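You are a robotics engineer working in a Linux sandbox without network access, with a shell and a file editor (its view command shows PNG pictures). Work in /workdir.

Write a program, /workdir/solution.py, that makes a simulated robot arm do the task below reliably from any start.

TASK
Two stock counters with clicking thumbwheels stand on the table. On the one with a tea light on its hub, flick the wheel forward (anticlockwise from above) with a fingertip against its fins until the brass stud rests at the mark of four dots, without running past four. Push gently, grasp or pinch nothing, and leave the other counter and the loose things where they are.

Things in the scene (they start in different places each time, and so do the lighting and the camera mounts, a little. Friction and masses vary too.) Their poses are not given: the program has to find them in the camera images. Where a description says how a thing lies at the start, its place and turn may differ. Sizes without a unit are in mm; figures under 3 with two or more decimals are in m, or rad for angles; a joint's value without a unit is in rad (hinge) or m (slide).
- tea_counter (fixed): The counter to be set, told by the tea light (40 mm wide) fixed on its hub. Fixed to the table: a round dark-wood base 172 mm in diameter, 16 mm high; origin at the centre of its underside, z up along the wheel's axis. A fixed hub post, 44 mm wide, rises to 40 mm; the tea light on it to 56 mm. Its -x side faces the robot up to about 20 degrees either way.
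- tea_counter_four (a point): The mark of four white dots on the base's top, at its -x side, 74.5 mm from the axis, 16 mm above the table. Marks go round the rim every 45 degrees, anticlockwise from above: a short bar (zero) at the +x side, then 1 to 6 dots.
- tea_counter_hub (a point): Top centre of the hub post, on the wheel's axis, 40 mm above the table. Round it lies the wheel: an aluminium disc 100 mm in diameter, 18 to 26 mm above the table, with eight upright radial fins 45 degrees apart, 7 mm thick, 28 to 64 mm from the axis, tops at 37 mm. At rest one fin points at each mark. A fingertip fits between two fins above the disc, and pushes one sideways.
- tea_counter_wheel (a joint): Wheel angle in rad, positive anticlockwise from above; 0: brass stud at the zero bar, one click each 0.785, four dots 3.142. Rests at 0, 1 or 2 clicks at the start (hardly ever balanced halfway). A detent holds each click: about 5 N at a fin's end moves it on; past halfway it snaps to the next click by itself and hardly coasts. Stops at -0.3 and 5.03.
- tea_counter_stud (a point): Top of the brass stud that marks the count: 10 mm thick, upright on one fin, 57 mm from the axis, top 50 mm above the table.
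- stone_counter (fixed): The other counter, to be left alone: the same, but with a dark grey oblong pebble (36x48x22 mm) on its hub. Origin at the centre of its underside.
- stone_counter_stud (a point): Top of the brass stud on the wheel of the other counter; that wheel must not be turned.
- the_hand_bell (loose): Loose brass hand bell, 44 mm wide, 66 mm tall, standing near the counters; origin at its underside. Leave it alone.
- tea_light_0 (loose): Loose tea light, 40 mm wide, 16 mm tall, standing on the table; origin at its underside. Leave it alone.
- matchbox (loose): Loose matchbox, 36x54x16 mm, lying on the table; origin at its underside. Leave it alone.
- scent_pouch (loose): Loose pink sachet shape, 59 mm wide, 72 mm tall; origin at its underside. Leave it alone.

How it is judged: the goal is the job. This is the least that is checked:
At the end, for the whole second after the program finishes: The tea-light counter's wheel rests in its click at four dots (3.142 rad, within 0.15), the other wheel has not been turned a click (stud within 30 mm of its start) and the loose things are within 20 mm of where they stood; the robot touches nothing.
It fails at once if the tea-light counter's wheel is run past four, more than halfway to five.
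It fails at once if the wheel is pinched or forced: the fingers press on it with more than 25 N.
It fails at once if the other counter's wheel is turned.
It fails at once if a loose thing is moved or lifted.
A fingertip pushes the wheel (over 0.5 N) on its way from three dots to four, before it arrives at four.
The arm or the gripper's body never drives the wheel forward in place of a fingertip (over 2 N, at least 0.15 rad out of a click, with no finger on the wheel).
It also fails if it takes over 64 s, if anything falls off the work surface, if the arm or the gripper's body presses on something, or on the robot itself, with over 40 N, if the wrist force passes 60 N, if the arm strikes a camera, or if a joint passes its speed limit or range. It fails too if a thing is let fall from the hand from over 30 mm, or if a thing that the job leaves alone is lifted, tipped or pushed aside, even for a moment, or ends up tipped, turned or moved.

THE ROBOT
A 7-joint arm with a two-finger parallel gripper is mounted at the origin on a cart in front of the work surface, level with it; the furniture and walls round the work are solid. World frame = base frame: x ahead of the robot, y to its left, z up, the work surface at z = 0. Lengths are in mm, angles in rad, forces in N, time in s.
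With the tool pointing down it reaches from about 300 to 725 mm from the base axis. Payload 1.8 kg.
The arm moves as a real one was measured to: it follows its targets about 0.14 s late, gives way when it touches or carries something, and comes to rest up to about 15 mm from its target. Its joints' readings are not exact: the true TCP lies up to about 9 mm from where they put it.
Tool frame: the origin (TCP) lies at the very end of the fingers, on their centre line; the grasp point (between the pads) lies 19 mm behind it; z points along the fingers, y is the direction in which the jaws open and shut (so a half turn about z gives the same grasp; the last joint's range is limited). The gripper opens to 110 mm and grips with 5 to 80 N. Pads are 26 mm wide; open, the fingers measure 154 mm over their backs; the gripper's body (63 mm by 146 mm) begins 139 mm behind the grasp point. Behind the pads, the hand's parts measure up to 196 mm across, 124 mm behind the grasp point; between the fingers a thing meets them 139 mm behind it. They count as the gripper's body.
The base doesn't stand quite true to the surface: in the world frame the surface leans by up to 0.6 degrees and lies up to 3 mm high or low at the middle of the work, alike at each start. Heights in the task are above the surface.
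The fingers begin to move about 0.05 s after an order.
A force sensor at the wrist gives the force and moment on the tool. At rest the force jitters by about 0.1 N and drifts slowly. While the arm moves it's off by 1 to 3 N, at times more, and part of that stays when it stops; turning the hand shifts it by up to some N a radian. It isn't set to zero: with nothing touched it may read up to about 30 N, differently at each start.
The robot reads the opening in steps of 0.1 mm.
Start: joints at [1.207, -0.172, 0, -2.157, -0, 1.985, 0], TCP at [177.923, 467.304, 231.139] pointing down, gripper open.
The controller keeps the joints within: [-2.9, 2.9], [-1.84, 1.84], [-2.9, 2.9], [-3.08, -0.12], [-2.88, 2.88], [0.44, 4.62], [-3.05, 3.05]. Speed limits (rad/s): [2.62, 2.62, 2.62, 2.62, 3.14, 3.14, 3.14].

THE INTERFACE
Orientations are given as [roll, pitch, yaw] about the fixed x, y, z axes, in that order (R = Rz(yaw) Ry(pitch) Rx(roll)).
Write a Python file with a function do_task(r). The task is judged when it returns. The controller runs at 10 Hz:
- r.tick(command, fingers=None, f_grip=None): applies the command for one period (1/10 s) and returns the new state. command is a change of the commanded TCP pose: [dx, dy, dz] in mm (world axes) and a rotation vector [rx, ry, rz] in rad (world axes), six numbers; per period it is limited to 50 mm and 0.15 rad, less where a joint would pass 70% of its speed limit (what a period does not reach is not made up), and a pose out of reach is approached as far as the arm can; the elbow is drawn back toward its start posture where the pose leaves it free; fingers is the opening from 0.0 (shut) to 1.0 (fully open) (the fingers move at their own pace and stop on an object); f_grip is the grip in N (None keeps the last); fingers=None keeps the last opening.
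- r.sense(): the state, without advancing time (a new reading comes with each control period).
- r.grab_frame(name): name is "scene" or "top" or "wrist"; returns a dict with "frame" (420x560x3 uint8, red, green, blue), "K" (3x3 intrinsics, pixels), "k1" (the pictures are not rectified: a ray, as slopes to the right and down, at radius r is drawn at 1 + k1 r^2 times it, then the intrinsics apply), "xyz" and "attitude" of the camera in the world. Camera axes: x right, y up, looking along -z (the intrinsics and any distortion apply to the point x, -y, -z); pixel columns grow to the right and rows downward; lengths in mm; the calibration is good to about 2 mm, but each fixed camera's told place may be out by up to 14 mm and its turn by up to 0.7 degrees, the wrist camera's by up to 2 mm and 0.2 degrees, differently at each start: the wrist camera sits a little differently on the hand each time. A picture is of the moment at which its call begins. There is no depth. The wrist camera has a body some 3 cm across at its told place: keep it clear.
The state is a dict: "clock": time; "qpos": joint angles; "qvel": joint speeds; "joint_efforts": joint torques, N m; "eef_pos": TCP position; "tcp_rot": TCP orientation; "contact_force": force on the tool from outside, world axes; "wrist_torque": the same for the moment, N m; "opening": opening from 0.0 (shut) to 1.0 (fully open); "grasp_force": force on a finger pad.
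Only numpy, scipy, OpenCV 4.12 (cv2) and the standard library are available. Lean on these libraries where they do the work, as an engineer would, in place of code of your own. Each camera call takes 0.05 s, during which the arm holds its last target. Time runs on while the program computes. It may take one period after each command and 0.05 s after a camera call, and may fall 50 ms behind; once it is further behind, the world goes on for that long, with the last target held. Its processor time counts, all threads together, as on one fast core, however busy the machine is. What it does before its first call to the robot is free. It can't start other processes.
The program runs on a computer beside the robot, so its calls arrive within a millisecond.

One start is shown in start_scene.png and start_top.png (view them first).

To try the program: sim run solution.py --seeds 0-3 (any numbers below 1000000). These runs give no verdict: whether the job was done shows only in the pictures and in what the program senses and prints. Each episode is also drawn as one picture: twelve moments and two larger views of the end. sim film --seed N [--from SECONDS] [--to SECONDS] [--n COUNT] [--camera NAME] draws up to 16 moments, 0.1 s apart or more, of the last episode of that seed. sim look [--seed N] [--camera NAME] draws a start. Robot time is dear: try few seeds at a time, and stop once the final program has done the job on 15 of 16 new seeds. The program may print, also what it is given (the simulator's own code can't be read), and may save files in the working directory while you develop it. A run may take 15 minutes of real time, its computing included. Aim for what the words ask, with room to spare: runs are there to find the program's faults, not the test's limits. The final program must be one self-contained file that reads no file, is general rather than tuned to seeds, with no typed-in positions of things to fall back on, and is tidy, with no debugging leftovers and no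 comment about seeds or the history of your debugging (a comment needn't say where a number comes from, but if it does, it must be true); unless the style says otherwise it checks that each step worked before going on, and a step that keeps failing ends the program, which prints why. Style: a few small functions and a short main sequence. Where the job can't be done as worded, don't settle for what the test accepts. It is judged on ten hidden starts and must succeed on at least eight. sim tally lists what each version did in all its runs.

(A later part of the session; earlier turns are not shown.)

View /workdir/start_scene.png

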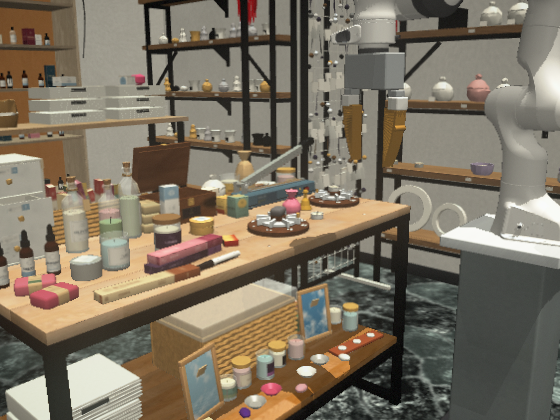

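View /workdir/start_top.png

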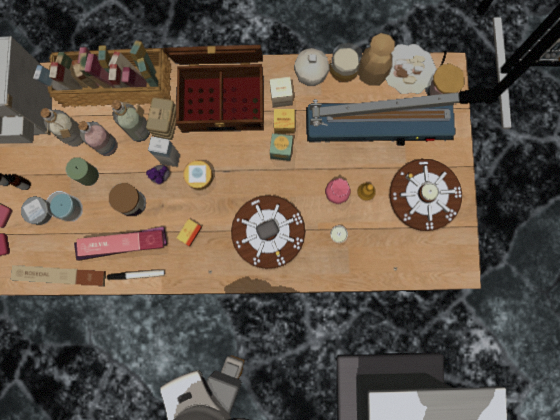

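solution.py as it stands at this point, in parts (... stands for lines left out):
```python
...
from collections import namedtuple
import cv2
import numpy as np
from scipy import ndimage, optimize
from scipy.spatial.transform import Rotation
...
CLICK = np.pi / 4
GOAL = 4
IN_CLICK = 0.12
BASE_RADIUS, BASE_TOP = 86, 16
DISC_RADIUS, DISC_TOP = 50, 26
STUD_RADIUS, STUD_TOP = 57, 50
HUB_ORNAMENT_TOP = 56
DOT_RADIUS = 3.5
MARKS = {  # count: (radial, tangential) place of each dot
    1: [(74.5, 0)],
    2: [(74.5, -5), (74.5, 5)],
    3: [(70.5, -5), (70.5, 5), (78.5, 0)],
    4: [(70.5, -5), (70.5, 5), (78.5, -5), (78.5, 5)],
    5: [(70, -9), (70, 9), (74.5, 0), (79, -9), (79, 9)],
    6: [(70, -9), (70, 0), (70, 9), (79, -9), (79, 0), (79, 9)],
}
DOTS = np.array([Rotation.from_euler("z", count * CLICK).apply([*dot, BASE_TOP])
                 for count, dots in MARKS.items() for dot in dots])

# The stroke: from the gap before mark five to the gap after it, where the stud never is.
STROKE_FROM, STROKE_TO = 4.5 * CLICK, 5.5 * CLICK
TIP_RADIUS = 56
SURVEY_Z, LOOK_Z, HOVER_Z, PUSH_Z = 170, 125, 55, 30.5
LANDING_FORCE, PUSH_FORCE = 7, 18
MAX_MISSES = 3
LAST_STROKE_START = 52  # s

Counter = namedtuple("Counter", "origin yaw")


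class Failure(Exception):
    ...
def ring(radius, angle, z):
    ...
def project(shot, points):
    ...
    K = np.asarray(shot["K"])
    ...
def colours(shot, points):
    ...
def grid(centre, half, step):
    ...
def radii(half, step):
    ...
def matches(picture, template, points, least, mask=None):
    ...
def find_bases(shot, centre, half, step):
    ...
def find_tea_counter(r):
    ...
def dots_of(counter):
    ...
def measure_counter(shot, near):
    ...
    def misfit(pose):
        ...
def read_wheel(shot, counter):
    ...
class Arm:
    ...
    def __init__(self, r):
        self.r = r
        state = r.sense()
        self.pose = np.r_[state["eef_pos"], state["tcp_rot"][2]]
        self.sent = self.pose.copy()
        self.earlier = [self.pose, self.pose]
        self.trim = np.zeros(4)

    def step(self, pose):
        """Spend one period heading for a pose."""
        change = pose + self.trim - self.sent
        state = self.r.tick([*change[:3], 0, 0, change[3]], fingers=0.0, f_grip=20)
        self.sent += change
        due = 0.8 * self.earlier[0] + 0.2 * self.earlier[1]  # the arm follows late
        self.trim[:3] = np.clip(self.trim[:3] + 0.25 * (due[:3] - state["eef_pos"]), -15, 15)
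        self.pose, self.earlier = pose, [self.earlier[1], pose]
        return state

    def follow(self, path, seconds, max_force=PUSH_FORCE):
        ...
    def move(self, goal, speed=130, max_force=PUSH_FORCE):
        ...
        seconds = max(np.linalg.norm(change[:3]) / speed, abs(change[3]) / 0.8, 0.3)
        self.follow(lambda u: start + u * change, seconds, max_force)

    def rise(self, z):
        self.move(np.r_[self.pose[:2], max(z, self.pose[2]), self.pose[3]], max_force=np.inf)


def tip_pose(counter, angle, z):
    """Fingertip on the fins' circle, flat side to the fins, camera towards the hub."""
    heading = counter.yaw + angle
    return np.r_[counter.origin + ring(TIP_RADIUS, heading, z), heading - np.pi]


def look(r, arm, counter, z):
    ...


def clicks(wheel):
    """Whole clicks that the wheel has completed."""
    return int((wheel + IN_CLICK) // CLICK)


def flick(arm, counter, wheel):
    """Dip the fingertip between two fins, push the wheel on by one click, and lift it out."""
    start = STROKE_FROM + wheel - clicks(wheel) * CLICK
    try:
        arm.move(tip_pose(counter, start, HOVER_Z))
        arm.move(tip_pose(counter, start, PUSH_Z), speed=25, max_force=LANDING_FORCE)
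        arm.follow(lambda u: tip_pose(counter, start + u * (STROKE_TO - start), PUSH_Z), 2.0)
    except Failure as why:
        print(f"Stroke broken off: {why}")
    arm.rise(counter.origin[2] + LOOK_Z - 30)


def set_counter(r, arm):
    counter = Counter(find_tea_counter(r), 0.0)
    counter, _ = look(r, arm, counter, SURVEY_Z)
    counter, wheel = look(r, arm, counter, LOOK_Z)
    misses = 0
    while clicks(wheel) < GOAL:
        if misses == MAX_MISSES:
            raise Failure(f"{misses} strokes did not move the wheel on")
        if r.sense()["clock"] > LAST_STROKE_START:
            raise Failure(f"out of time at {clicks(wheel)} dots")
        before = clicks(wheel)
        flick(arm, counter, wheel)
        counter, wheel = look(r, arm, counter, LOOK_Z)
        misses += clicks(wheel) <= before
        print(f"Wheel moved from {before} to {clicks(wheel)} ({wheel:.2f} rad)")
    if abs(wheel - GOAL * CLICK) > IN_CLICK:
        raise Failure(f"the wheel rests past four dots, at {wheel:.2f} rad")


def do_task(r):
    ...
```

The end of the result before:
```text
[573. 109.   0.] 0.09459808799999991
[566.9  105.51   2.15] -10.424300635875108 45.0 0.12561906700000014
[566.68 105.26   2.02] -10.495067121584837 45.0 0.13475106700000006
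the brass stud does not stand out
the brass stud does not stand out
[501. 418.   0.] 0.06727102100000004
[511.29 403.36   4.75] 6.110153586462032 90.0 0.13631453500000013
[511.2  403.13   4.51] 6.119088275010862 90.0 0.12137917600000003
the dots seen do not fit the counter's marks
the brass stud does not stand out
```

```bash
cd /workdir; cat > a4.py <<'E'
import solution as S
from solution import *
import pickle,glob,time
np.set_printoptions(precision=2,suppress=True,linewidth=200)
om=S.matches
def mm(*a,**k):
    o=om(*a,**k); print('  n',len(o), o[0] if len(o) else ''); return o
S.matches=mm
for f in sorted(glob.glob('d/p1_*')):
    top,shots,log=pickle.load(open(f,'rb'))
    class R: grab_frame=lambda s,n:top
    c=find_tea_counter(R()); counter=measure_counter(shots[0][0],c)
    for shot,s in shots:
        try: print(measure_counter(shot,c))
        except Failure as e: print(e)
        angles = np.radians(np.arange(-20, 290, 0.5))
        patch = grid(np.zeros(3), 3, 1)[radii(3, 1) <= 3]
        centres = counter.origin + ring(STUD_RADIUS, counter.yaw + angles, STUD_TOP)
        rgb = colours(shot, centres[:, None] + patch).mean(1)
        brass = ndimage.gaussian_filter1d((rgb[:, 1] - rgb[:, 2]) / (rgb[:, 1] + 1), 3)
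        a=angles[brass.argmax()]; b2=np.where(abs(angles-a)>.25,brass,0)
        print(np.degrees(a),brass.max(),np.degrees(angles[b2.argmax()]),b2.max())
E
python3 a4.py
cat > mk.sh <<'E'
cat solution.py harness.py > dev.py
E
cat > harness.py <<'E'

import pickle
TOUCH=True
class Spy:
    def __init__(s,r): s.r=r; s.log=[]; s.shots=[]
    def tick(s,*a,**k):
        st=s.r.tick(*a,**k); s.log.append((st,s.arm.pose.copy(),s.arm.trim.copy())); return st
    def sense(s): return s.r.sense()
    def grab_frame(s,n):
        f=s.r.grab_frame(n); s.shots.append((n,f,s.r.sense())); return f
_look=look
def look(r,arm,c,z):
    c,w=_look(r,arm,c,z); r.c=c; r.cs.append((len(r.log),c,w))
    print('t %.1f'%r.sense()['clock'],c.origin.round(1),np.degrees([c.yaw,w]).round(1)); return c,w
def do_task(r):
    s=Spy(r); s.cs=[]; s.arm=Arm(s)
    try: set_counter(s,s.arm)
    except Failure as e: print('FAIL',e)
    if TOUCH:
        a=s.arm; a.move(tip_pose(s.c,STROKE_TO,55)); a.move(tip_pose(s.c,STROKE_TO,33),speed=20)
        f0=s.sense()['contact_force']
        for z in np.arange(33,18,-.4):
            st=a.step(tip_pose(s.c,STROKE_TO,z)); df=st['contact_force']-f0
            if df[2]>2.5: print('touch at',st['eef_pos'][2]-s.c.origin[2],df.round(1)); break
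        a.rise(100)
    pickle.dump((s.log,s.shots,[(i,tuple(c),w) for i,c,w in s.cs]),open('/workdir/d/r_%d_%d.pkl'%tuple(s.c.origin[:2]),'wb'))
E
sh mk.sh; sim run dev.py --seeds 1
```

```text
  n 2 [573. 109.  16.]
  n 1 [567. 105.  16.]
  n 18 [563.   34.5  16. ]
  n 1 [567. 105.  16.]
  n 18 [563.   34.5  16. ]
Counter(origin=array([566.9 , 105.51,   2.15]), yaw=np.float64(-0.18193836831375915))
45.0 0.47721753 -15.5 0.3058804
  n 1 [565. 103.  16.]
  n 15 [628.5 147.5  16. ]
Counter(origin=array([566.68, 105.26,   2.02]), yaw=np.float64(-0.18317347648945945))
45.0 0.47862414 239.99999999999997 0.33650005
  n 1 [565. 105.  16.]
  n 13 [561.5  34.5  16. ]
Counter(origin=array([565.61, 105.66,   2.29]), yaw=np.float64(-0.1820326821295864))
212.0 0.52658963 46.0 0.47339925
  n 1 [567. 103.  16.]
  n 14 [629.5 147.5  16. ]
Counter(origin=array([567.72, 105.15,   2.07]), yaw=np.float64(-0.1840820550229741))
255.49999999999997 0.53622097 44.5 0.47925866
  n 2 [501. 418.  16.]
  n 1 [511. 402.  16.]
  n 19 [510.5 322.5  16. ]
  n 1 [511. 402.  16.]
  n 19 [510.5 322.5  16. ]
Counter(origin=array([511.29, 403.36,   4.75]), yaw=np.float64(0.10664229788630249))
90.0 0.41889605 206.0 0.2402359
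  n 1 [511. 402.  16.]
  n 17 [509.5 331.   16. ]
Counter(origin=array([511.2 , 403.13,   4.51]), yaw=np.float64(0.10679823761911979))
90.0 0.42382082 73.0 0.23132709
  n 1 [511. 404.  16.]
  n 25 [572.  477.5  16. ]
the dots seen do not fit the counter's marks
90.5 0.43016723 202.5 0.23963086
  n 1 [513. 402.  16.]
  n 14 [509.  477.5  16. ]
Counter(origin=array([511.8 , 402.31,   4.58]), yaw=np.float64(0.10674196679097274))
216.5 0.47926685 230.99999999999997 0.45699316
seed 1: ran (37.98 s, 0.33 s of it while the program computed)
  peaks (forces smoothed over 0.04 s; joint_speed as a share of its limit): {'wrist_N': 8.83, 'joint_speed': 0.41}
  printed:
    t 4.1 [510.8 404.2   4.3] [ 6.2 90. ]
    t 6.1 [511.  403.6   4.2] [ 6.1 90. ]
    Stroke broken off: the hand stopped 12 mm from its target
    t 17.7 [511.1 403.5   4.3] [  6.2 135. ]
    Wheel moved from 2 to 3 (2.36 rad)
    Stroke broken off: the hand stopped 11 mm from its target
    t 28.5 [511.1 403.5   4.3] [  6.1 180.5]
    Wheel moved from 3 to 4 (3.15 rad)
    touch at 24.904307435779153 [-0.6 -0.6  3.1]
seed 1 drawn, picture: /workdir/pics/film_4_1.png
1 run
```

```bash
cd /workdir; cat > lg.py <<'E'
import pickle,sys,numpy as np
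np.set_printoptions(precision=1,suppress=True,linewidth=200,sign=' ')
log,shots,cs=pickle.load(open(sys.argv[1],'rb'))
o,yaw=cs[1][1]
f0=log[cs[1][0]-1][0]['contact_force']
def pol(p):
    d=p[:3]-o; return np.array([np.hypot(*d[:2]),np.degrees(np.arctan2(d[1],d[0])-yaw)%360,d[2]])
for st,p,tr in log:
    if float(sys.argv[2])<st['clock']<float(sys.argv[3]):
        a=p[3]; f=st['contact_force']-f0
        print('%.1f'%st['clock'],pol(p),pol(st['eef_pos']),'trim',tr[:3],'F in/back/z',np.array([f[0]*np.cos(a)+f[1]*np.sin(a),-f[0]*np.sin(a)+f[1]*np.cos(a),f[2]]),np.degrees(st['tcp_rot']-[0,0,a]))
E
python3 lg.py d/r_511_403.pkl 5.5 18; sim film --seed 1 --from 9 --to 14 --n 12 --camera wrist
```

```text
5.6 [  55.9  202.   125.1] [  55.5  201.9  123.1] trim [ 0.3 -0.5  5.7] F in/back/z [ 0.6  0.   0.1] [179.7   0.5  -0.8]
5.7 [  55.9  202.   125.1] [  55.6  201.8  123. ] trim [ 0.3 -0.5  6.3] F in/back/z [ 0.6 -0.1 -0.1] [179.7   0.6  -0.8]
5.8 [  55.9  202.   125.1] [  55.6  201.6  123. ] trim [ 0.2 -0.6  6.8] F in/back/z [ 0.7 -0.1 -0.2] [179.7   0.6  -0.8]
5.9 [  55.9  202.   125.1] [  55.6  201.4  123.2] trim [ 0.2 -0.7  7.3] F in/back/z [ 0.5  0.  -0.1] [179.8   0.6  -0.8]
6.0 [  55.9  202.   125.1] [  55.5  201.3  123.5] trim [ 0.2 -0.8  7.8] F in/back/z [ 0.  0.  0.] [179.8   0.5  -0.8]
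6.2 [  55.9  202.   125.1] [  55.2  201.3  124.4] trim [ 0.2 -1.   8.2] F in/back/z [ 0.7  0.1 -0.1] [179.9   0.5  -0.8]
6.3 [  55.9  202.   120.4] [  55.2  201.3  124.1] trim [ 0.1 -1.3  8.3] F in/back/z [ 0.5  0.   0.3] [179.9   0.4  -0.8]
6.4 [  55.9  202.1  107.6] [  54.9  201.4  120.6] trim [ 0.1 -1.5  8.3] F in/back/z [ 1.8  0.2  1.9] [179.9   0.2  -0.8]
6.5 [  55.9  202.2   90.1] [  55.2  201.8  110. ] trim [-0.1 -1.8  7.6] F in/back/z [ 0.7 -0.7  1.5] [180.   -0.   -0.8]
6.6 [  56.   202.4   72.5] [  56.2  202.6   93. ] trim [-0.2 -1.9  6.2] F in/back/z [ 1.1 -0.3 -0.2] [179.9  -0.   -0.8]
6.7 [  56.   202.5   59.7] [  57.7  203.3   74.5] trim [-0.2 -1.8  4.5] F in/back/z [-0.8 -1.1  0.1] [179.8   0.1  -0.8]
6.8 [  56.   202.5   55. ] [  58.8  203.8   60.4] trim [ 0.1 -1.4  3.4] F in/back/z [ 0.2  0.2 -2.5] [179.7   0.4  -0.7]
6.9 [  56.   202.5   55. ] [  58.9  203.8   53.6] trim [ 0.6 -0.7  3. ] F in/back/z [ 0.2  0.5 -1.1] [179.6   0.6  -0.7]
7.0 [  56.   202.5   55. ] [  58.8  203.5   52.5] trim [ 1.  -0.1  3.3] F in/back/z [ 0.3 -0.1  0.7] [179.6   0.6  -0.7]
7.1 [  56.   202.5   55. ] [  58.3  203.2   52.6] trim [ 1.5  0.4  4. ] F in/back/z [ 0.7  0.1  0.4] [179.7   0.5  -0.7]
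7.2 [  56.   202.5   55. ] [  58.   202.9   52.9] trim [ 1.9  0.9  4.6] F in/back/z [ 0.4 -0.4 -0.2] [179.7   0.5  -0.7]
7.3 [  56.   202.5   55. ] [  57.4  202.6   53.4] trim [ 2.3  1.2  5.1] F in/back/z [ 0.2 -0.3  0.1] [179.7   0.4  -0.7]
7.4 [  56.   202.5   55. ] [  56.6  202.3   54. ] trim [ 2.6  1.4  5.5] F in/back/z [ 0.3 -0.1 -0.1] [179.8   0.3  -0.7]
7.5 [  56.   202.5   55. ] [  55.9  202.1   54.6] trim [ 2.8  1.4  5.8] F in/back/z [ 0.3  0.  -0.1] [179.8   0.3  -0.7]
7.6 [  56.   202.5   54.4] [  55.7  202.1   54.7] trim [ 2.8  1.3  5.9] F in/back/z [ 0.6  0.1 -0.1] [179.8   0.3  -0.7]
7.7 [  56.   202.5   52.7] [  55.7  202.1   54.7] trim [ 2.8  1.2  5.9] F in/back/z [ 0.6 -0.2 -0.2] [179.8   0.3  -0.7]
7.8 [  56.   202.5   50. ] [  55.7  202.1   54.7] trim [ 2.7  1.   5.7] F in/back/z [ 0.8  0.1  0.4] [179.8   0.3  -0.7]
7.9 [  56.   202.5   46.5] [  55.7  202.1   54. ] trim [ 2.7  0.9  5.1] F in/back/z [ 0.2 -0.3  0.6] [179.9   0.3  -0.7]
8.0 [  56.   202.5   42.8] [  55.3  202.1   51.8] trim [ 2.7  0.8  3.9] F in/back/z [ 0.7  0.8  0.6] [179.9   0.3  -0.7]
8.1 [  56.   202.5   39. ] [  54.6  202.1   47.7] trim [ 2.6  0.6  2.4] F in/back/z [ 1.2 -0.4  0.3] [179.9   0.3  -0.7]
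8.2 [  56.   202.5   35.5] [  54.3  202.2   42.3] trim [ 2.3  0.4  1. ] F in/back/z [ 0.5  0.3 -0.1] [179.8   0.3  -0.7]
8.3 [  56.   202.5   32.8] [  54.3  202.3   36.8] trim [ 2.   0.1 -0. ] F in/back/z [ 0.4  0.5 -0.2] [179.8   0.3  -0.7]
8.4 [  56.   202.5   31.1] [  54.7  202.4   32.4] trim [ 1.6 -0.1 -0.5] F in/back/z [ 0.7 -0.2 -0.2] [179.8   0.4  -0.7]
8.5 [  56.   202.5   30.5] [  55.   202.4   30. ] trim [ 1.4 -0.3 -0.4] F in/back/z [ 0.5  0.  -0.5] [179.8   0.4  -0.7]
8.6 [  56.   202.5   30.5] [  55.2  202.4   29.4] trim [ 1.2 -0.4 -0.2] F in/back/z [ 0.7 -0.3  0.1] [179.8   0.5  -0.7]
8.7 [  56.   202.5   30.5] [  55.1  202.3   29.4] trim [ 1.  -0.6  0.1] F in/back/z [ 0.7 -0.1 -0. ] [179.8   0.4  -0.7]
8.8 [  56.   202.5   30.5] [  55.1  202.2   29.4] trim [ 0.8 -0.7  0.4] F in/back/z [ 0.5 -0.1  0.2] [179.8   0.4  -0.7]
8.9 [  56.   202.5   30.5] [  55.1  202.1   29.4] trim [ 0.7 -0.9  0.6] F in/back/z [ 0.4  0.   0.1] [179.8   0.4  -0.7]
9.0 [  56.   202.5   30.5] [  55.2  202.1   29.4] trim [ 0.5 -1.1  0.9] F in/back/z [ 0.6 -0.1  0.1] [179.9   0.4  -0.7]
9.1 [  56.   202.5   30.5] [  55.2  202.1   29.4] trim [ 0.4 -1.2  1.2] F in/back/z [ 0.5  0.2  0.1] [179.9   0.4  -0.7]
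9.2 [  56.   202.5   30.5] [  55.2  202.1   29.4] trim [ 0.3 -1.4  1.5] F in/back/z [ 0.8 -0.1  0.2] [179.9   0.5  -0.7]
9.3 [  56.   202.5   30.5] [  55.2  202.2   29.4] trim [ 0.1 -1.6  1.7] F in/back/z [ 0.5  0.   0.2] [179.9   0.5  -0.7]
9.4 [  56.   202.5   30.5] [  55.2  202.2   29.4] trim [-0.  -1.8  2. ] F in/back/z [ 0.5  0.1  0.1] [179.9   0.5  -0.8]
9.5 [  56.   202.5   30.5] [  55.2  202.2   29.4] trim [-0.2 -1.9  2.3] F in/back/z [ 0.4 -0.1  0.1] [179.9   0.5  -0.8]
9.6 [  56.   202.5   30.5] [  55.2  202.2   29.4] trim [-0.3 -2.1  2.6] F in/back/z [ 0.6 -0.1  0.3] [179.9   0.5  -0.8]
9.7 [  56.   202.5   30.5] [  55.2  202.2   29.4] trim [-0.5 -2.3  2.8] F in/back/z [ 0.6 -0.3  0.1] [179.9   0.5  -0.8]
9.8 [  56.   202.5   30.5] [  55.2  202.2   29.4] trim [-0.6 -2.4  3.1] F in/back/z [ 0.5 -0.   0.2] [179.9   0.5  -0.8]
9.9 [  56.   202.5   30.5] [  55.2  202.2   29.4] trim [-0.8 -2.6  3.4] F in/back/z [ 0.5  0.   0.3] [179.9   0.5  -0.8]
10.0 [  56.   202.5   30.5] [  55.2  202.2   29.4] trim [-0.9 -2.8  3.7] F in/back/z [ 0.5 -0.   0.1] [179.9   0.5  -0.8]
10.1 [  56.   202.8   30.5] [  55.2  202.2   29.4] trim [-1.1 -2.9  4. ] F in/back/z [ 0.7 -0.   0.5] [180.    0.5  -0.8]
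10.2 [  56.   203.6   30.5] [  55.1  202.6   29.4] trim [-1.2 -3.1  4.2] F in/back/z [ 0.8 -0.3  0.4] [180.    0.5  -1. ]
10.3 [  56.   205.    30.5] [  55.   203.5   29.4] trim [-1.4 -3.3  4.5] F in/back/z [ 0.8 -0.8  0.4] [-180.     0.5   -1.2]
10.4 [  56.   206.8   30.5] [  54.7  205.    29.3] trim [-1.5 -3.5  4.8] F in/back/z [ 0.6 -0.1  0.4] [-179.9    0.5   -1.5]
10.5 [  56.   209.1   30.5] [  54.5  207.3   29.3] trim [-1.8 -3.7  5.1] F in/back/z [ 0.1 -0.7 -0.1] [-179.8    0.5   -1.7]
10.6 [  56.   211.8   30.5] [  54.3  210.1   29.3] trim [-2.1 -3.9  5.4] F in/back/z [ 1.3 -1.1 -1.1] [-179.8    0.5   -1.9]
10.7 [  56.   214.8   30.5] [  54.3  213.3   29.3] trim [-2.5 -4.1  5.7] F in/back/z [ 0.3  0.  -0.5] [-179.7    0.5   -2.1]
10.8 [  56.   218.    30.5] [  54.4  216.1   29.3] trim [-3.  -4.2  6. ] F in/back/z [ 0.7  2.6  0.6] [-179.6    0.5   -2.2]
10.9 [  56.   221.5   30.5] [  54.6  216.9   29.3] trim [-3.4 -4.3  6.3] F in/back/z [ 0.5  1.   0.7] [-179.5    0.4   -2.3]
11.0 [  56.   225.    30.5] [  54.7  218.    29.4] trim [-3.3 -4.9  6.6] F in/back/z [-0.6  2.7  0.9] [-179.3    0.4   -2.3]
11.1 [  56.   228.5   30.5] [  54.9  219.2   29.5] trim [-2.8 -5.8  6.9] F in/back/z [ 0.4  3.3  0.4] [-179.2    0.3   -2.3]
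11.2 [  56.   232.    30.5] [  55.1  221.    29.6] trim [-1.8 -7.1  7.1] F in/back/z [ 1.5  4.   0.8] [-179.     0.2   -2.3]
11.3 [  56.   235.2   30.5] [  55.6  223.7   29.7] trim [-0.4 -8.5  7.4] F in/back/z [ 3.   4.4  0.8] [-178.9    0.1   -2.3]
11.4 [  56.   238.2   30.5] [  56.1  226.7   30.1] trim [ 1.3 -9.8  7.6] F in/back/z [ 2.5  4.   0.1] [-178.9   -0.1   -2.2]
11.5 [  56.   240.9   30.5] [  56.7  229.6   30.6] trim [  3.2 -11.    7.7] F in/back/z [ 1.8  4.2  0.8] [-178.8   -0.2   -2.1]
11.6 [  56.   243.2   30.5] [  57.2  232.4   31. ] trim [  5.3 -11.9   7.6] F in/back/z [ 2.1  5.3  1.2] [-178.8   -0.4   -2. ]
11.7 [  56.   245.    30.5] [  57.7  234.7   31.6] trim [  7.4 -12.7   7.5] F in/back/z [ 1.9  5.5  1.6] [-178.8   -0.4   -1.8]
11.8 [  56.   246.4   30.5] [  58.5  236.7   32.4] trim [  9.6 -13.2   7.2] F in/back/z [ 3.   5.5  1.6] [-178.7   -0.4   -1.6]
11.9 [  56.   247.2   30.5] [  59.3  238.2   33.3] trim [ 11.8 -13.5   6.8] F in/back/z [ 2.8  6.   2. ] [-178.7   -0.4   -1.3]
12.0 [  56.   247.5   30.5] [  59.9  239.1   34. ] trim [ 14.1 -13.5   6.1] F in/back/z [ 2.4  5.7  1.4] [-178.6   -0.3   -1. ]
12.1 [  56.   247.5   30.5] [  60.2  239.7   34.6] trim [ 15.  -13.3   5.2] F in/back/z [ 2.5  5.8  1.1] [-178.6   -0.3   -0.8]
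12.2 [  56.   247.5   30.5] [  60.4  240.    34.8] trim [ 15.  -13.    4.2] F in/back/z [ 2.4  6.1  1.7] [-178.6   -0.3   -0.7]
12.3 [  56.   247.5   30.5] [  60.3  240.1   34.7] trim [ 15.  -12.7   3.1] F in/back/z [ 2.1  5.8  2.2] [-178.6   -0.3   -0.6]
12.4 [  56.   247.5   30.5] [  60.3  240.2   34.6] trim [ 15.  -12.3   2.1] F in/back/z [ 1.6  6.   2.9] [-178.6   -0.3   -0.6]
12.5 [  56.   247.5   30.5] [  60.3  240.2   34.5] trim [ 15.  -11.9   1.1] F in/back/z [ 1.4  5.9  3.4] [-178.6   -0.3   -0.6]
12.6 [  56.   247.5   30.5] [  60.3  240.2   34.5] trim [ 15.  -11.5   0. ] F in/back/z [ 1.4  6.   4.1] [-178.6   -0.2   -0.6]
12.7 [  56.   247.5   30.5] [  60.3  240.2   34.4] trim [ 15.  -11.2  -1. ] F in/back/z [ 1.1  6.2  4.5] [-178.6   -0.2   -0.6]
12.8 [  56.   247.5   30.5] [  60.3  240.2   34.4] trim [ 15.  -10.8  -1.9] F in/back/z [ 1.2  6.4  5.1] [-178.6   -0.2   -0.6]
12.9 [  56.   247.5   30.5] [  60.2  240.4   34.3] trim [ 15.  -10.4  -2.9] F in/back/z [ 0.8  5.8  5.7] [-178.6   -0.2   -0.6]
13.0 [  56.   247.5   30.5] [  60.3  240.8   34.3] trim [ 15.  -10.1  -3.9] F in/back/z [ 0.7  5.7  5.9] [-178.6   -0.2   -0.7]
13.1 [  56.   247.5   30.5] [  60.3  242.3   34.3] trim [15.  -9.6 -4.8] F in/back/z [ 1.6  3.3  5.2] [-178.6   -0.3   -0.7]
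13.2 [  56.   247.5   30.5] [  60.7  246.7   33.6] trim [15.  -9.  -5.7] F in/back/z [ 1.1 -1.6  1.1] [-178.9   -0.3   -0.8]
13.3 [  56.   247.5   30.5] [  62.7  252.5   30.1] trim [15.  -8.  -6.5] F in/back/z [ 1.2 -1.4  0. ] [-179.3   -0.2   -0.9]
13.4 [  56.   247.5   30.5] [  64.   255.    25.9] trim [14.1 -6.1 -6.4] F in/back/z [ 0.1 -1.6 -0.6] [-179.4   -0.1   -1. ]
13.5 [  56.   247.5   30.5] [  63.5  255.5   23.6] trim [12.7 -3.7 -5.3] F in/back/z [ 0.7 -1.  -1.2] [-179.3   -0.    -1. ]
13.6 [  56.   247.5   36.7] [  61.7  256.8   25.3] trim [11.  -1.4 -3.5] F in/back/z [-0.2 -1.1 -0.7] [-179.4   -0.1   -0.9]
13.7 [  56.   247.5   52.8] [  58.2  258.5   32.6] trim [ 9.   0.5 -1.9] F in/back/z [ 0.2 -1.4 -2.3] [-179.4   -0.2   -0.8]
13.8 [  56.   247.5   72.7] [  54.4  259.3   47.7] trim [ 6.4  1.5 -0.1] F in/back/z [ 0.7 -2.8 -3. ] [-179.4   -0.2   -0.5]
13.9 [  56.   247.5   88.8] [  51.2  258.9   67.6] trim [ 3.5  1.7  2.2] F in/back/z [ 1.4 -1.2  0.7] [-179.5   -0.3   -0.3]
14.0 [  56.   247.5   95. ] [  49.7  257.1   85.3] trim [ 0.7  1.   4.3] F in/back/z [-0.1 -0.6  0.5] [-179.7   -0.5   -0. ]
14.1 [  56.   247.5   95. ] [  49.5  254.9   96.1] trim [-1.8 -0.1  5.5] F in/back/z [ 0.8 -1.1  1.1] [-179.9   -0.6    0.1]
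14.2 [  56.   247.5   95. ] [  49.7  253.6   99.8] trim [-3.8 -1.3  5.2] F in/back/z [ 0.8 -0.9  1.4] [-179.9   -0.6    0.2]
14.3 [  56.   247.5   95. ] [  51.3  251.6   98.3] trim [-5.6 -2.5  4. ] F in/back/z [ 1.2 -0.8  0.6] [-179.8   -0.5    0.2]
14.4 [  56.   247.5   95. ] [  54.1  248.9   95.1] trim [-6.8 -3.4  3.1] F in/back/z [ 0.7 -1.3 -0.3] [-179.5   -0.1    0.2]
14.5 [  56.   247.5   95. ] [  56.5  246.8   92.4] trim [-7.2 -3.8  3.1] F in/back/z [ 1.  -0.4 -0.3] [-179.3    0.1    0.2]
14.6 [  56.   247.5   95. ] [  57.7  245.9   91.1] trim [-7.1 -3.7  3.8] F in/back/z [ 1.  -1.  -0.2] [-179.2    0.3    0.2]
14.7 [  56.   247.5   95. ] [  57.8  245.8   91.2] trim [-6.5 -3.4  4.8] F in/back/z [ 0.8 -0.9 -0.1] [-179.2    0.3    0.2]
14.8 [  56.   247.5   95. ] [  57.6  246.1   92.1] trim [-6.  -3.1  5.7] F in/back/z [ 0.4 -1.2  0.1] [-179.2    0.2    0.2]
14.9 [  56.   247.5   95. ] [  57.2  246.3   93.1] trim [-5.6 -2.8  6.5] F in/back/z [ 0.4 -1.  -0.1] [-179.3    0.1    0.2]
15.0 [  56.   247.5   95. ] [  56.9  246.5   94.1] trim [-5.2 -2.6  6.9] F in/back/z [ 0.2 -1.2 -0. ] [-179.4    0.     0.2]
15.1 [  56.   247.5   95. ] [  56.7  246.6   94.6] trim [-4.9 -2.5  7.2] F in/back/z [ 0.4 -1.   0.1] [-179.4    0.     0.2]
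15.2 [  56.   247.5   95. ] [  56.6  246.6   94.9] trim [-4.6 -2.4  7.3] F in/back/z [ 0.6 -1.  -0.2] [-179.4   -0.     0.2]
15.3 [  55.6  246.5   95.7] [  56.3  246.4   95.2] trim [-4.4 -2.3  7.3] F in/back/z [ 0.4 -1.4 -0.8] [-179.4   -0.     0.5]
15.4 [  54.6  243.5   97.9] [  55.   245.3   96.3] trim [-4.1 -2.3  7.3] F in/back/z [-0.3 -1.7  0.7] [-179.5   -0.1    1.2]
15.5 [  53.2  238.7  101.2] [  52.6  242.7   98.5] trim [-4.  -2.4  7.2] F in/back/z [ 1.  -0.3  0.1] [-179.7   -0.1    2. ]
15.6 [  52.2  232.3  105.4] [  50.3  237.4  102. ] trim [-4.2 -2.8  7.2] F in/back/z [ 0.2 -0.1 -0.6] [-179.8   -0.1    2.7]
15.7 [  51.7  225.   110. ] [  48.7  229.9  106.7] trim [-4.5 -3.4  7.2] F in/back/z [ 0.8 -0.5 -1.4] [-179.8   -0.1    3.4]
15.8 [  52.2  217.7  114.6] [  48.2  221.7  112.2] trim [-4.8 -4.2  7.1] F in/back/z [ 1.1 -0.3 -1.1] [-179.9   -0.     3.7]
15.9 [  53.2  211.3  118.8] [  48.9  214.3  117.6] trim [-5.1 -5.1  6.8] F in/back/z [ 1.3 -0.5  0.3] [-180.    -0.1    3.8]
16.0 [  54.6  206.5  122.1] [  50.4  208.8  121.8] trim [-5.4 -6.   6.3] F in/back/z [ 0.4  0.6  0.2] [180.   -0.1   3.7]
16.1 [  55.6  203.5  124.3] [  52.2  205.7  124.5] trim [-5.9 -6.8  5.7] F in/back/z [-0.2  0.  -0.6] [179.9  -0.1   3.2]
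16.2 [  56.   202.5  125. ] [  53.8  204.9  125.4] trim [-6.4 -7.1  5.2] F in/back/z [ 0.3  0.7  0.2] [179.9  -0.1   2.3]
16.3 [  56.   202.5  125. ] [  55.3  205.5  125. ] trim [-7. -7.  5.] F in/back/z [ 1.1  0.   0.2] [179.9  -0.    1.5]
16.4 [  56.   202.5  125. ] [  56.4  206.3  124.1] trim [-7.5 -6.5  5. ] F in/back/z [ 0.7 -0.6 -0.1] [ 179.9    0.1    1.2]
16.5 [  56.   202.5  125. ] [  57.1  206.4  123.6] trim [-7.9 -5.6  5.2] F in/back/z [ 0.5 -0.1 -0.4] [ 179.9    0.1    1. ]
16.6 [  56.   202.5  125. ] [  57.2  206.1  123.5] trim [-8.1 -4.7  5.6] F in/back/z [ 0.7 -0.1  0.1] [ 179.9    0.2    1. ]
16.7 [  56.   202.5  125. ] [  57.2  205.6  123.5] trim [-8.3 -3.8  5.9] F in/back/z [ 0.7  0.2  0. ] [ 179.9    0.2    0.9]
16.8 [  56.   202.5  125. ] [  57.3  204.8  123.7] trim [-8.5 -3.   6.3] F in/back/z [ 0.6 -0.1 -0.3] [ 179.9    0.1    0.9]
16.9 [  56.   202.5  125. ] [  57.3  204.1  123.8] trim [-8.5 -2.3  6.6] F in/back/z [ 0.8 -0.2  0. ] [ 179.9    0.1    0.9]
17.0 [  56.   202.5  125. ] [  57.4  203.5  124. ] trim [-8.4 -1.8  6.9] F in/back/z [ 0.5 -0.1  0. ] [ 179.9    0.1    0.9]
17.1 [  56.   202.5  125. ] [  57.3  203.2  124.2] trim [-8.2 -1.4  7.2] F in/back/z [ 0.7  0.1  0.1] [ 179.9    0.1    0.9]
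17.2 [  56.   202.5  125. ] [  57.3  203.   124.3] trim [-8.  -1.1  7.4] F in/back/z [ 0.5  0.  -0.2] [ 179.9    0.1    0.9]
17.3 [  56.   202.5  125. ] [  57.3  203.   124.4] trim [-7.8 -0.8  7.6] F in/back/z [ 0.5 -0.  -0.2] [ 179.9    0.1    0.9]
17.4 [  56.   202.5  125. ] [  57.3  203.   124.4] trim [-7.5 -0.5  7.7] F in/back/z [ 0.6 -0.1 -0.2] [ 179.9    0.1    0.9]
17.5 [  56.   202.5  125. ] [  57.3  203.   124.4] trim [-7.3 -0.3  7.9] F in/back/z [ 0.8 -0.3  0.1] [ 179.9    0.1    0.9]
17.6 [  56.   202.5  125. ] [  57.3  203.   124.4] trim [-7.1 -0.   8. ] F in/back/z [ 0.6 -0.   0. ] [ 179.9    0.1    0.9]
17.8 [  56.   202.5  125. ] [  57.3  203.   124.4] trim [-6.9  0.3  8.1] F in/back/z [ 0.7 -0.1 -0.1] [ 179.9    0.1    0.9]
17.9 [  56.   202.5  120.3] [  57.6  203.1  124.2] trim [-6.7  0.5  8.3] F in/back/z [ 1.2  0.   0.6] [ 179.9    0.1    0.9]
picture: /workdir/pics/part_0_1.png
```

View /workdir/pics/part_0_1.png

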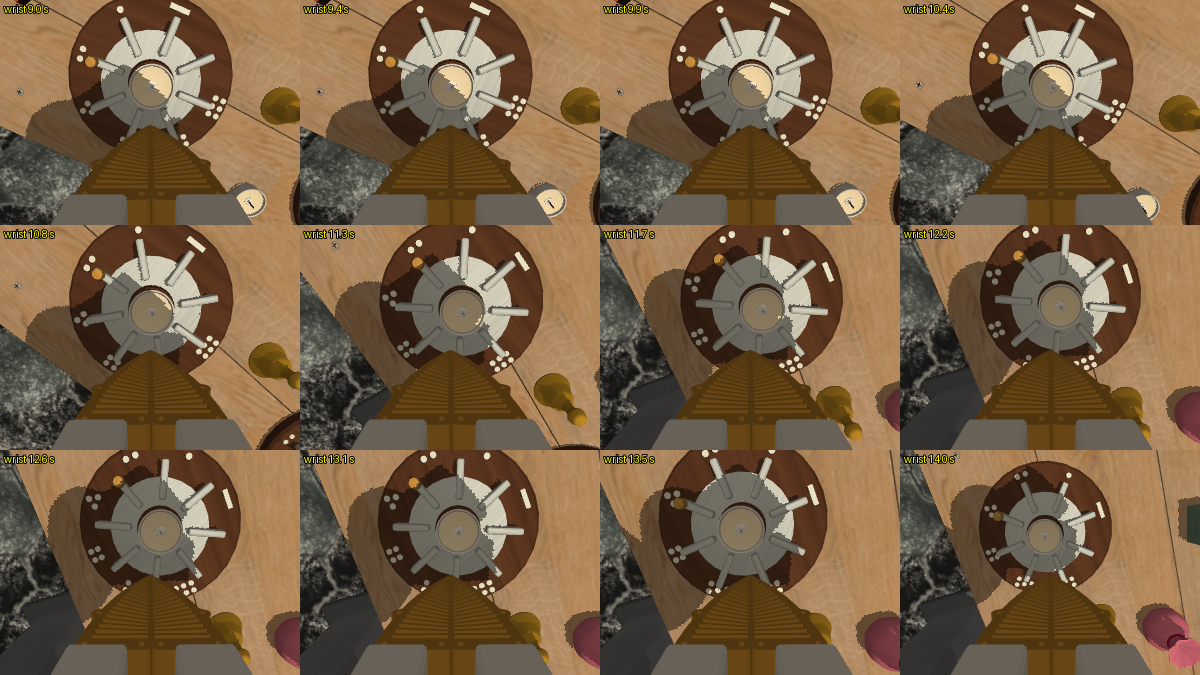

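```bash
cd /workdir; python3 - <<'E'
s=open('solution.py').read()
def rep(a,b):
    global s
    assert a in s,a
    s=s.replace(a,b)
rep('''# The stroke: from the gap before mark five to the gap after it, where the stud never is.
STROKE_FROM, STROKE_TO = 4.5 * CLICK, 5.5 * CLICK
TIP_RADIUS = 56
SURVEY_Z, LOOK_Z, HOVER_Z, PUSH_Z = 170, 125, 55, 30.5
LANDING_FORCE, PUSH_FORCE = 7, 18
''','''# The stroke pushes the fin at mark five, which never carries the stud, towards mark six.
STROKE_FROM, SNAP_FROM, STROKE_TO = 4.5 * CLICK, 5.15 * CLICK, 5.55 * CLICK
STROKE_STEP = 0.035  # per period
MAX_LEAD = 55
TIP_RADIUS = 56
SURVEY_Z, LOOK_Z, CLEAR_Z, HOVER_Z, PUSH_Z = 170, 130, 80, 55, 29.5
LANDING_FORCE, MAX_FORCE = 7, 16
''')
rep('''    rgb = colours(shot, centres[:, None] + patch).mean(1)
    brass = ndimage.gaussian_filter1d((rgb[:, 1] - rgb[:, 2]) / (rgb[:, 1] + 1), 3)
''','''    red, green, blue = colours(shot, centres[:, None] + patch).mean(1).T
    brass = ndimage.gaussian_filter1d((green - blue - 0.3 * (red - green)) / (red + 1), 3)
''')
a=s.index('    def step(self'); b=s.index('def tip_pose')
s=s[:a]+'''    def step(self, pose, lead=0.0):
        """Spend one period heading for a pose, or for a point `lead` beyond it to push with."""
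        side = sideways(pose)
        change = pose + np.r_[self.trim + lead * side, 0] - self.sent
        state = self.r.tick([*change[:3], 0, 0, change[3]], fingers=0.0, f_grip=20)
        self.sent += change
        due = 0.8 * self.earlier[0] + 0.2 * self.earlier[1]  # the arm follows late
        error = due[:3] - state["eef_pos"]
        if lead:
            error -= side * (side @ error)
        self.trim = np.clip(self.trim + 0.3 * (error - error.clip(-0.6, 0.6)), -18, 18)
        self.pose, self.earlier = pose, [self.earlier[1], pose]
        return state

    def move(self, goal, speed=120, within=6, max_force=MAX_FORCE):
        """Ease along a line and wait for the arm to catch up; stop if it meets too much force."""
        start, change = self.pose, goal - self.pose
        at_rest = np.array(self.r.sense()["contact_force"])
        periods = int(10 * max(np.linalg.norm(change[:3]) / speed, abs(change[3]) / 0.8, 0.3))
        for i in range(1, periods + 25):
            state = self.step(start + change * (1 - np.cos(np.pi * min(i / periods, 1))) / 2)
            force = np.linalg.norm(state["contact_force"] - at_rest)
            if force > max_force:
                raise Failure(f"the hand met {force:.0f} N")
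            error = np.linalg.norm(state["eef_pos"] - goal[:3])
            if i >= periods + 3 and error < within:
                return
        raise Failure(f"the hand stopped {error:.0f} mm from its target")


def sideways(pose):
    """The way a hand at this pose pushes: anticlockwise round the hub that it faces."""
    return np.array([np.sin(pose[3]), -np.cos(pose[3]), 0])


'''+s[b:]
rep("self.trim = np.zeros(4)","self.trim = np.zeros(3)")
a=s.index('def flick'); b=s.index('def set_counter')
s=s[:a]+'''def push(r, arm, counter, start):
    """Lean on the fin ahead, a little harder each period, until the wheel snaps on.

    The arm is soft, so the target has to run ahead of the fingertip.
    """
    state = r.sense()
    at_rest = np.array(state["contact_force"])
    aim, peak = start, 0.0
    while True:
        x, y, _ = state["eef_pos"] - counter.origin
        angle = (np.arctan2(y, x) - counter.yaw) % (2 * np.pi)
        pose = tip_pose(counter, angle, PUSH_Z)
        force = state["contact_force"] - at_rest
        resistance = -force @ sideways(pose)
        peak = max(peak, resistance)
        snapped = angle > SNAP_FROM and peak > 3 and resistance < 0.35 * peak
        if snapped or angle > STROKE_TO:
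            return
        aim += STROKE_STEP
        lead = TIP_RADIUS * (aim - angle)
        if lead > MAX_LEAD or np.linalg.norm(force) > MAX_FORCE:
            raise Failure(f"the wheel does not give at {np.linalg.norm(force):.0f} N")
        state = arm.step(pose, lead)


def flick(r, arm, counter, wheel):
    """Dip the fingertip between two fins, push the wheel on by one click, and lift it out."""
    start = STROKE_FROM + wheel - clicks(wheel) * CLICK
    try:
        arm.move(tip_pose(counter, start, HOVER_Z), within=2)
        arm.move(tip_pose(counter, start, PUSH_Z), speed=25, within=2.5, max_force=LANDING_FORCE)
        push(r, arm, counter, start)
    except Failure as why:
        print(f"Stroke broken off: {why}")
    above = np.r_[arm.pose[:2], counter.origin[2] + CLEAR_Z, arm.pose[3]]
    arm.move(above, speed=60, within=10, max_force=np.inf)


'''+s[b:]
rep("flick(arm, counter, wheel)\n        c","flick(r, arm, counter, wheel)\n        c")
open('solution.py','w').write(s)
h=open('harness.py').read().replace("a.rise(100)","a.move(tip_pose(s.c,5.5*CLICK,100))").replace("STROKE_TO","5.5*CLICK").replace("speed=20","speed=20,within=2")
open('harness.py','w').write(h)
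E
sh mk.sh; rm d/r_*; sim run dev.py --seeds 1-2;  python3 lg.py d/r_511_403.pkl 6 14
```

```text
seed 1: ran (28.87 s, 0.32 s of it while the program computed)
  peaks (forces smoothed over 0.04 s; joint_speed as a share of its limit): {'wrist_N': 10.08, 'joint_speed': 0.45}
  printed:
    t 2.8 [510.7 404.2   4.2] [ 6.2 89.5]
    t 3.5 [511.  403.9   4.6] [ 6.2 90. ]
    t 12.2 [511.1 403.5   5. ] [  6.2 135. ]
    Wheel moved from 2 to 3 (2.36 rad)
    t 21.0 [511.2 403.5   4.7] [  6.2 180.5]
    Wheel moved from 3 to 4 (3.15 rad)
    touch at 24.61002685138673 [-0.3 -0.4  3. ]
seed 2: ran (37.19 s, 0.39 s of it while the program computed)
  peaks (forces smoothed over 0.04 s; joint_speed as a share of its limit): {'wrist_N': 10.03, 'joint_speed': 0.45}
  printed:
    t 4.7 [565.9 106.    2.1] [-10.4  46. ]
    t 5.4 [565.4 106.1   2.5] [-10.5  46. ]
    t 13.5 [565.4 105.9   2.4] [-10.5  89.5]
    Wheel moved from 1 to 2 (1.56 rad)
    t 21.4 [565.4 105.8   2.4] [-10.4 133.5]
    Wheel moved from 2 to 3 (2.33 rad)
    t 29.4 [565.5 105.8   2.3] [-10.5 179. ]
    Wheel moved from 3 to 4 (3.12 rad)
    touch at 24.901818220380157 [-1.   0.1  3. ]
seed 1 drawn, picture: /workdir/pics/film_6_1.png
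seed 2 drawn, picture: /workdir/pics/film_6_2.png
2 run
6.0 [  56.   202.5   29.5] [  55.6  202.    28. ] trim [-0.2  1.9 -0.5] F in/back/z [-0.8  0.5  0.5] [179.3   0.4  -0.5]
6.2 [  56.   202.5   29.5] [  55.5  201.8   28.1] trim [-0.2  1.9 -0.3] F in/back/z [-0.8  0.6  0.7] [179.4   0.3  -0.5]
6.2 [  56.   202.5   29.5] [  55.4  201.9   28.1] trim [-0.2  1.8 -0. ] F in/back/z [-0.7  1.   0.8] [179.4   0.3  -0.5]
6.3 [  56.   201.8   29.5] [  55.2  203.    28.1] trim [-0.2  1.8  0.2] F in/back/z [-1.1  0.7  0.1] [ 179.4    0.3    0.1]
6.5 [  56.   201.9   29.5] [  55.   204.8   28. ] trim [-0.2  1.8  0.5] F in/back/z [-0.6  0.4  0.2] [179.4   0.4  -0.1]
6.5 [  56.   203.    29.5] [  54.7  206.6   28. ] trim [-0.3  1.8  0.7] F in/back/z [-0.4  1.1  0.8] [179.4   0.4  -0.6]
6.7 [  56.   204.8   29.5] [  54.6  208.4   28. ] trim [-0.5  1.8  1. ] F in/back/z [-1.   0.2  0.5] [179.5   0.4  -1.1]
6.8 [  56.   206.6   29.5] [  54.5  210.2   27.9] trim [-0.6  1.8  1.3] F in/back/z [-0.4  0.4  0.7] [179.6   0.4  -1.4]
6.8 [  56.   208.4   29.5] [  54.5  211.9   27.9] trim [-0.8  1.7  1.6] F in/back/z [-0.4  1.  -0.1] [179.7   0.5  -1.5]
7.0 [  56.   210.2   29.5] [  54.6  213.6   27.9] trim [-0.9  1.7  1.9] F in/back/z [-1.2  1.6  0.6] [179.8   0.5  -1.5]
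7.0 [  56.   211.9   29.5] [  54.6  214.4   27.8] trim [-1.1  1.6  2.2] F in/back/z [-0.7  1.3  0.2] [179.9   0.5  -1.6]
7.2 [  56.   213.6   29.5] [  54.6  214.7   27.8] trim [-1.2  1.5  2.5] F in/back/z [-1.   2.6  1. ] [-180.     0.5   -1.6]
7.2 [  56.   214.4   29.5] [  54.7  215.3   27.8] trim [-1.3  1.5  2.8] F in/back/z [-1.6  2.6  0.7] [-179.9    0.5   -1.4]
7.3 [  56.   214.7   29.5] [  54.7  215.8   27.7] trim [-1.4  1.4  3.2] F in/back/z [-2.2  3.2  1. ] [-179.8    0.5   -1. ]
7.5 [  56.   215.3   29.5] [  54.8  216.3   27.7] trim [-1.5  1.3  3.5] F in/back/z [-1.4  3.5  1.4] [-179.8    0.5   -1. ]
7.5 [  56.   215.8   29.5] [  54.8  216.9   27.7] trim [-1.6  1.2  3.9] F in/back/z [-1.8  4.1  1. ] [-179.7    0.5   -0.9]
7.7 [  56.   216.3   29.5] [  54.9  217.5   27.7] trim [-1.7  1.2  4.2] F in/back/z [-1.6  4.3  1.2] [-179.7    0.5   -0.8]
7.8 [  56.   216.9   29.5] [  55.   218.4   27.7] trim [-1.8  1.1  4.6] F in/back/z [-1.5  4.5  1.6] [-179.7    0.5   -0.7]
7.8 [  56.   217.5   29.5] [  55.1  219.4   27.7] trim [-1.8  1.1  4.9] F in/back/z [-0.4  5.9  1. ] [-179.6    0.5   -0.7]
8.0 [  56.   218.4   29.5] [  55.3  220.5   27.7] trim [-1.8  1.1  5.3] F in/back/z [ 0.4  5.1  1.8] [-179.6    0.4   -0.7]
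8.1 [  56.   219.4   29.5] [  55.4  221.7   27.9] trim [-1.8  1.1  5.6] F in/back/z [ 0.   6.4  1. ] [-179.5    0.4   -0.8]
8.2 [  56.   220.5   29.5] [  55.5  222.9   28. ] trim [-1.8  1.1  5.9] F in/back/z [-0.3  5.4  1.5] [-179.5    0.4   -0.8]
8.2 [  56.   221.7   29.5] [  55.6  224.2   28.1] trim [-1.8  1.1  6.2] F in/back/z [-0.7  6.6  1.3] [-179.4    0.4   -0.9]
8.3 [  56.   222.9   29.5] [  55.6  225.4   28.3] trim [-1.8  1.1  6.4] F in/back/z [-0.7  6.7  1.3] [-179.4    0.3   -0.9]
8.4 [  56.   224.2   29.5] [  55.7  226.6   28.4] trim [-1.8  1.1  6.6] F in/back/z [-0.2  6.4  1.1] [-179.3    0.3   -0.9]
8.6 [  56.   225.4   29.5] [  55.8  227.8   28.7] trim [-1.8  1.1  6.8] F in/back/z [-0.4  7.2  1.4] [-179.3    0.2   -0.9]
8.7 [  56.   226.6   29.5] [  56.  229.   29.] trim [-1.8  1.1  6.8] F in/back/z [-0.6  7.4  1.3] [-179.2    0.2   -0.9]
8.8 [  56.   227.8   29.5] [  56.3  230.3   29.6] trim [-1.8  1.1  6.8] F in/back/z [-0.3  6.9  1.5] [-179.2    0.2   -0.9]
8.8 [  56.   229.    29.5] [  56.5  231.5   30.3] trim [-1.8  1.1  6.8] F in/back/z [-0.7  6.9  1.6] [-179.1    0.2   -0.9]
8.9 [  56.   230.3   29.5] [  56.8  232.6   30.9] trim [-1.8  1.1  6.8] F in/back/z [-0.4  7.7  0.9] [-179.     0.2   -0.9]
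9.1 [  56.   231.5   29.5] [  57.1  233.8   31.5] trim [-1.8  1.1  6.6] F in/back/z [ 0.   7.2  0.9] [-179.     0.2   -0.9]
9.2 [  56.   232.6   29.5] [  57.3  234.9   32.1] trim [-1.8  1.2  6.2] F in/back/z [ 0.   7.7  1.8] [-178.9    0.2   -0.9]
9.2 [  56.   233.8   29.5] [  57.6  235.9   32.6] trim [-1.8  1.4  5.6] F in/back/z [ 0.5  7.7  1.6] [-178.9    0.2   -0.9]
9.3 [  56.   234.9   29.5] [  57.8  236.9   33.2] trim [-1.7  1.6  4.8] F in/back/z [-0.4  8.4  1.5] [-178.8    0.2   -0.9]
9.4 [  56.   235.9   29.5] [  57.9  237.4   33.3] trim [-1.7  2.   3.9] F in/back/z [ 0.   9.   1.7] [-178.8    0.2   -0.9]
9.6 [  56.   236.9   29.5] [  57.9  237.9   33.2] trim [-1.6  2.3  2.9] F in/back/z [ 0.   9.3  3.2] [-178.7    0.3   -0.9]
9.7 [  56.   237.4   29.5] [  57.9  238.5   33.2] trim [-1.5  2.6  2. ] F in/back/z [-0.7  9.5  3.5] [-178.6    0.4   -0.7]
9.8 [  56.   237.9   29.5] [  57.9  239.4   33.1] trim [-1.4  3.   1.1] F in/back/z [-1.   9.2  4.5] [-178.5    0.5   -0.6]
9.8 [  56.   238.5   29.5] [  57.9  242.9   33.1] trim [-1.4  3.3  0.2] F in/back/z [-0.5  3.7  2.1] [-178.6    0.4   -0.6]
9.9 [  56.   239.4   29.5] [  58.4  251.4   32.7] trim [-1.3  3.6 -0.7] F in/back/z [-0.2 -2.   0.7] [-179.1    0.1   -1.2]
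10.1 [  56.   239.4   31.4] [  56.5  249.2   31. ] trim [-4.5  5.3 -1.5] F in/back/z [ 0.5 -1.6  1.2] [-179.2    0.    -0.7]
10.2 [  56.   239.4   36.9] [  52.   240.5   30.2] trim [-7.   6.3 -1.7] F in/back/z [-0.4  0.4  1.1] [-179.     0.1   -0. ]
10.2 [  56.   239.4   45.1] [  48.9  236.6   32.4] trim [-7.6  5.5 -1.1] F in/back/z [-0.4 -1.1  0.4] [-179.3   -0.     0.4]
10.3 [  56.   239.4   54.7] [  47.8  235.7   39. ] trim [-7.6  3.4  0.5] F in/back/z [-0.  -0.1  0.1] [-179.5   -0.2    0.5]
10.4 [  56.   239.4   64.4] [  48.7  235.2   49.1] trim [-7.6  0.9  2.7] F in/back/z [ 0.   0.3  1.3] [-179.5   -0.2    0.5]
10.6 [  56.   239.4   72.6] [  50.1  234.8   61.3] trim [-7.6 -1.4  4.8] F in/back/z [-1.  -0.  -0.3] [-179.6   -0.2    0.5]
10.7 [  56.   239.4   78.1] [  51.5  235.1   72.6] trim [-7.4 -3.3  6.1] F in/back/z [-0.2  0.2  0.5] [-179.7   -0.3    0.5]
10.8 [  56.   239.4   80. ] [  52.7  236.2   80.4] trim [-7.1 -4.9  6.2] F in/back/z [ 0.3  0.6  0.7] [-179.8   -0.4    0.4]
10.8 [  56.   239.4   80. ] [  53.8  237.7   83.4] trim [-6.9 -6.   5.8] F in/back/z [ 0.4  1.   1.4] [-179.9   -0.4    0.2]
10.9 [  56.   239.4   80. ] [  55.4  238.4   82.7] trim [-6.9 -6.6  5. ] F in/back/z [ 0.6  0.3  1.2] [-179.9   -0.3    0.1]
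11.1 [  56.   239.4   80. ] [  57.6  238.3   81.1] trim [-6.9 -6.7  4.3] F in/back/z [-0.2  0.9  0.7] [-179.8   -0.1    0. ]
11.2 [  55.6  238.1   81.9] [  58.5  238.3   80.5] trim [-6.6 -6.6  4.2] F in/back/z [ 0.   0.1 -0.2] [-179.8   -0.     0.5]
11.2 [  54.6  234.3   87.3] [  58.   237.5   81.7] trim [-6.2 -6.2  4.2] F in/back/z [ 0.5 -0.6  0.5] [-179.8   -0.1    1.3]
11.3 [  53.5  228.3   95.4] [  57.5  233.9   85.9] trim [-6.1 -5.7  4.4] F in/back/z [ 1.3  0.3 -0.2] [-179.8    0.     2.3]
11.4 [  53.1  221.   105. ] [  57.   227.2   93.7] trim [-6.  -4.9  5.1] F in/back/z [-0.9 -0.7 -1. ] [-179.9    0.1    3.2]
11.6 [  53.5  213.7  114.6] [  57.1  218.8  104.3] trim [-5.6 -4.2  6. ] F in/back/z [-1.6 -0.1  1.6] [-180.     0.1    3.8]
11.7 [  54.6  207.7  122.7] [  57.6  210.8  115.6] trim [-4.8 -3.7  6.6] F in/back/z [-1.8  0.1  0.9] [180.   -0.    3.9]
11.8 [  55.6  203.8  128.1] [  58.2  205.4  124.9] trim [-3.7 -3.5  6.6] F in/back/z [-1.1  0.3  1.5] [179.9  -0.2   3.6]
11.8 [  56.   202.5  130. ] [  58.3  203.3  130.2] trim [-2.8 -3.5  6.4] F in/back/z [-1.5  1.1  2.1] [179.9  -0.3   2.7]
11.9 [  56.   202.5  130. ] [  57.8  204.2  131.3] trim [-2.3 -3.3  6.1] F in/back/z [-0.8  0.2  0.9] [179.9  -0.3   1.7]
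12.1 [  56.   202.5  130. ] [  57.7  206.   131.3] trim [-2.2 -2.8  5.9] F in/back/z [-0.4 -0.   0.3] [179.9  -0.3   1.3]
12.3 [  56.   202.5  130. ] [  57.7  207.1  131.3] trim [-2.2 -1.8  5.7] F in/back/z [-0.6  0.7  0.6] [179.9  -0.3   1. ]
12.4 [  56.   202.5  125. ] [  57.9  207.1  130.5] trim [-2.3 -0.6  5.5] F in/back/z [-0.5  0.4  1.3] [179.9  -0.2   1. ]
12.5 [  56.   202.6  111.3] [  58.1  206.8  124.9] trim [-2.3  0.7  5.2] F in/back/z [-0.7  0.6  2.7] [179.8  -0.1   1. ]
12.6 [  56.   202.7   92.7] [  57.   206.   111.6] trim [-2.3  1.9  4.6] F in/back/z [-0.1  0.1  2.6] [179.8  -0.2   0.9]
12.7 [  56.   202.8   74. ] [  56.6  205.    92.1] trim [-2.4  2.7  3.6] F in/back/z [-0.8 -0.1  2. ] [179.8  -0.1   0.9]
12.8 [  56.   202.8   60.4] [  57.1  204.3   72. ] trim [-2.4  3.2  2.8] F in/back/z [-1.9  0.3  1.4] [ 179.8    0.2    0.9]
12.9 [  56.   202.9   55.4] [  57.6  203.9   57.6] trim [-2.4  3.6  2.8] F in/back/z [-0.7  0.5 -1.4] [ 179.7    0.5    0.9]
13.0 [  56.   202.9   55.4] [  57.8  203.7   51.5] trim [-2.3  3.9  3.1] F in/back/z [-0.2  0.6 -0.1] [ 179.7    0.7    0.9]
13.1 [  56.   202.9   55.4] [  57.5  203.6   51.2] trim [-2.2  4.2  4.1] F in/back/z [-0.9  0.5  0.7] [ 179.7    0.6    0.9]
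13.2 [  56.   202.9   55.4] [  57.   203.5   51.6] trim [-2.1  4.4  5.2] F in/back/z [-1.   0.5  0.7] [ 179.7    0.6    0.9]
13.3 [  56.   202.9   55.4] [  56.3  203.3   52.1] trim [-2.1  4.6  6.2] F in/back/z [-0.4  0.6  0.4] [ 179.7    0.5    0.9]
13.4 [  56.   202.9   55.4] [  55.6  203.1   52.7] trim [-2.1  4.6  6.9] F in/back/z [-0.6  0.4  0.6] [ 179.7    0.4    0.9]
13.5 [  56.   202.9   55.4] [  55.   203.    53.3] trim [-2.1  4.6  7.6] F in/back/z [-0.7  0.2  0.6] [ 179.7    0.4    0.9]
13.6 [  56.   202.9   55.4] [  54.6  202.9   53.9] trim [-2.2  4.6  8. ] F in/back/z [-0.7  0.4  0.7] [ 179.8    0.3    0.9]
13.7 [  56.   202.9   55.4] [  54.4  202.8   54.3] trim [-2.4  4.5  8.3] F in/back/z [-0.5  0.3  0.5] [ 179.8    0.2    0.9]
13.8 [  56.   202.9   55.4] [  54.2  202.7   54.7] trim [-2.6  4.5  8.4] F in/back/z [-0.7  0.5  0.7] [ 179.8    0.2    0.9]
13.9 [  56.   202.9   54.8] [  54.2  202.7   54.8] trim [-2.9  4.3  8.5] F in/back/z [-0.6  0.6 -0. ] [ 179.8    0.2    0.9]
14.0 [  56.   202.9   53. ] [  54.2  202.6   54.8] trim [-3.2  4.2  8.5] F in/back/z [-0.7  0.6  0.3] [ 179.8    0.2    0.9]
```

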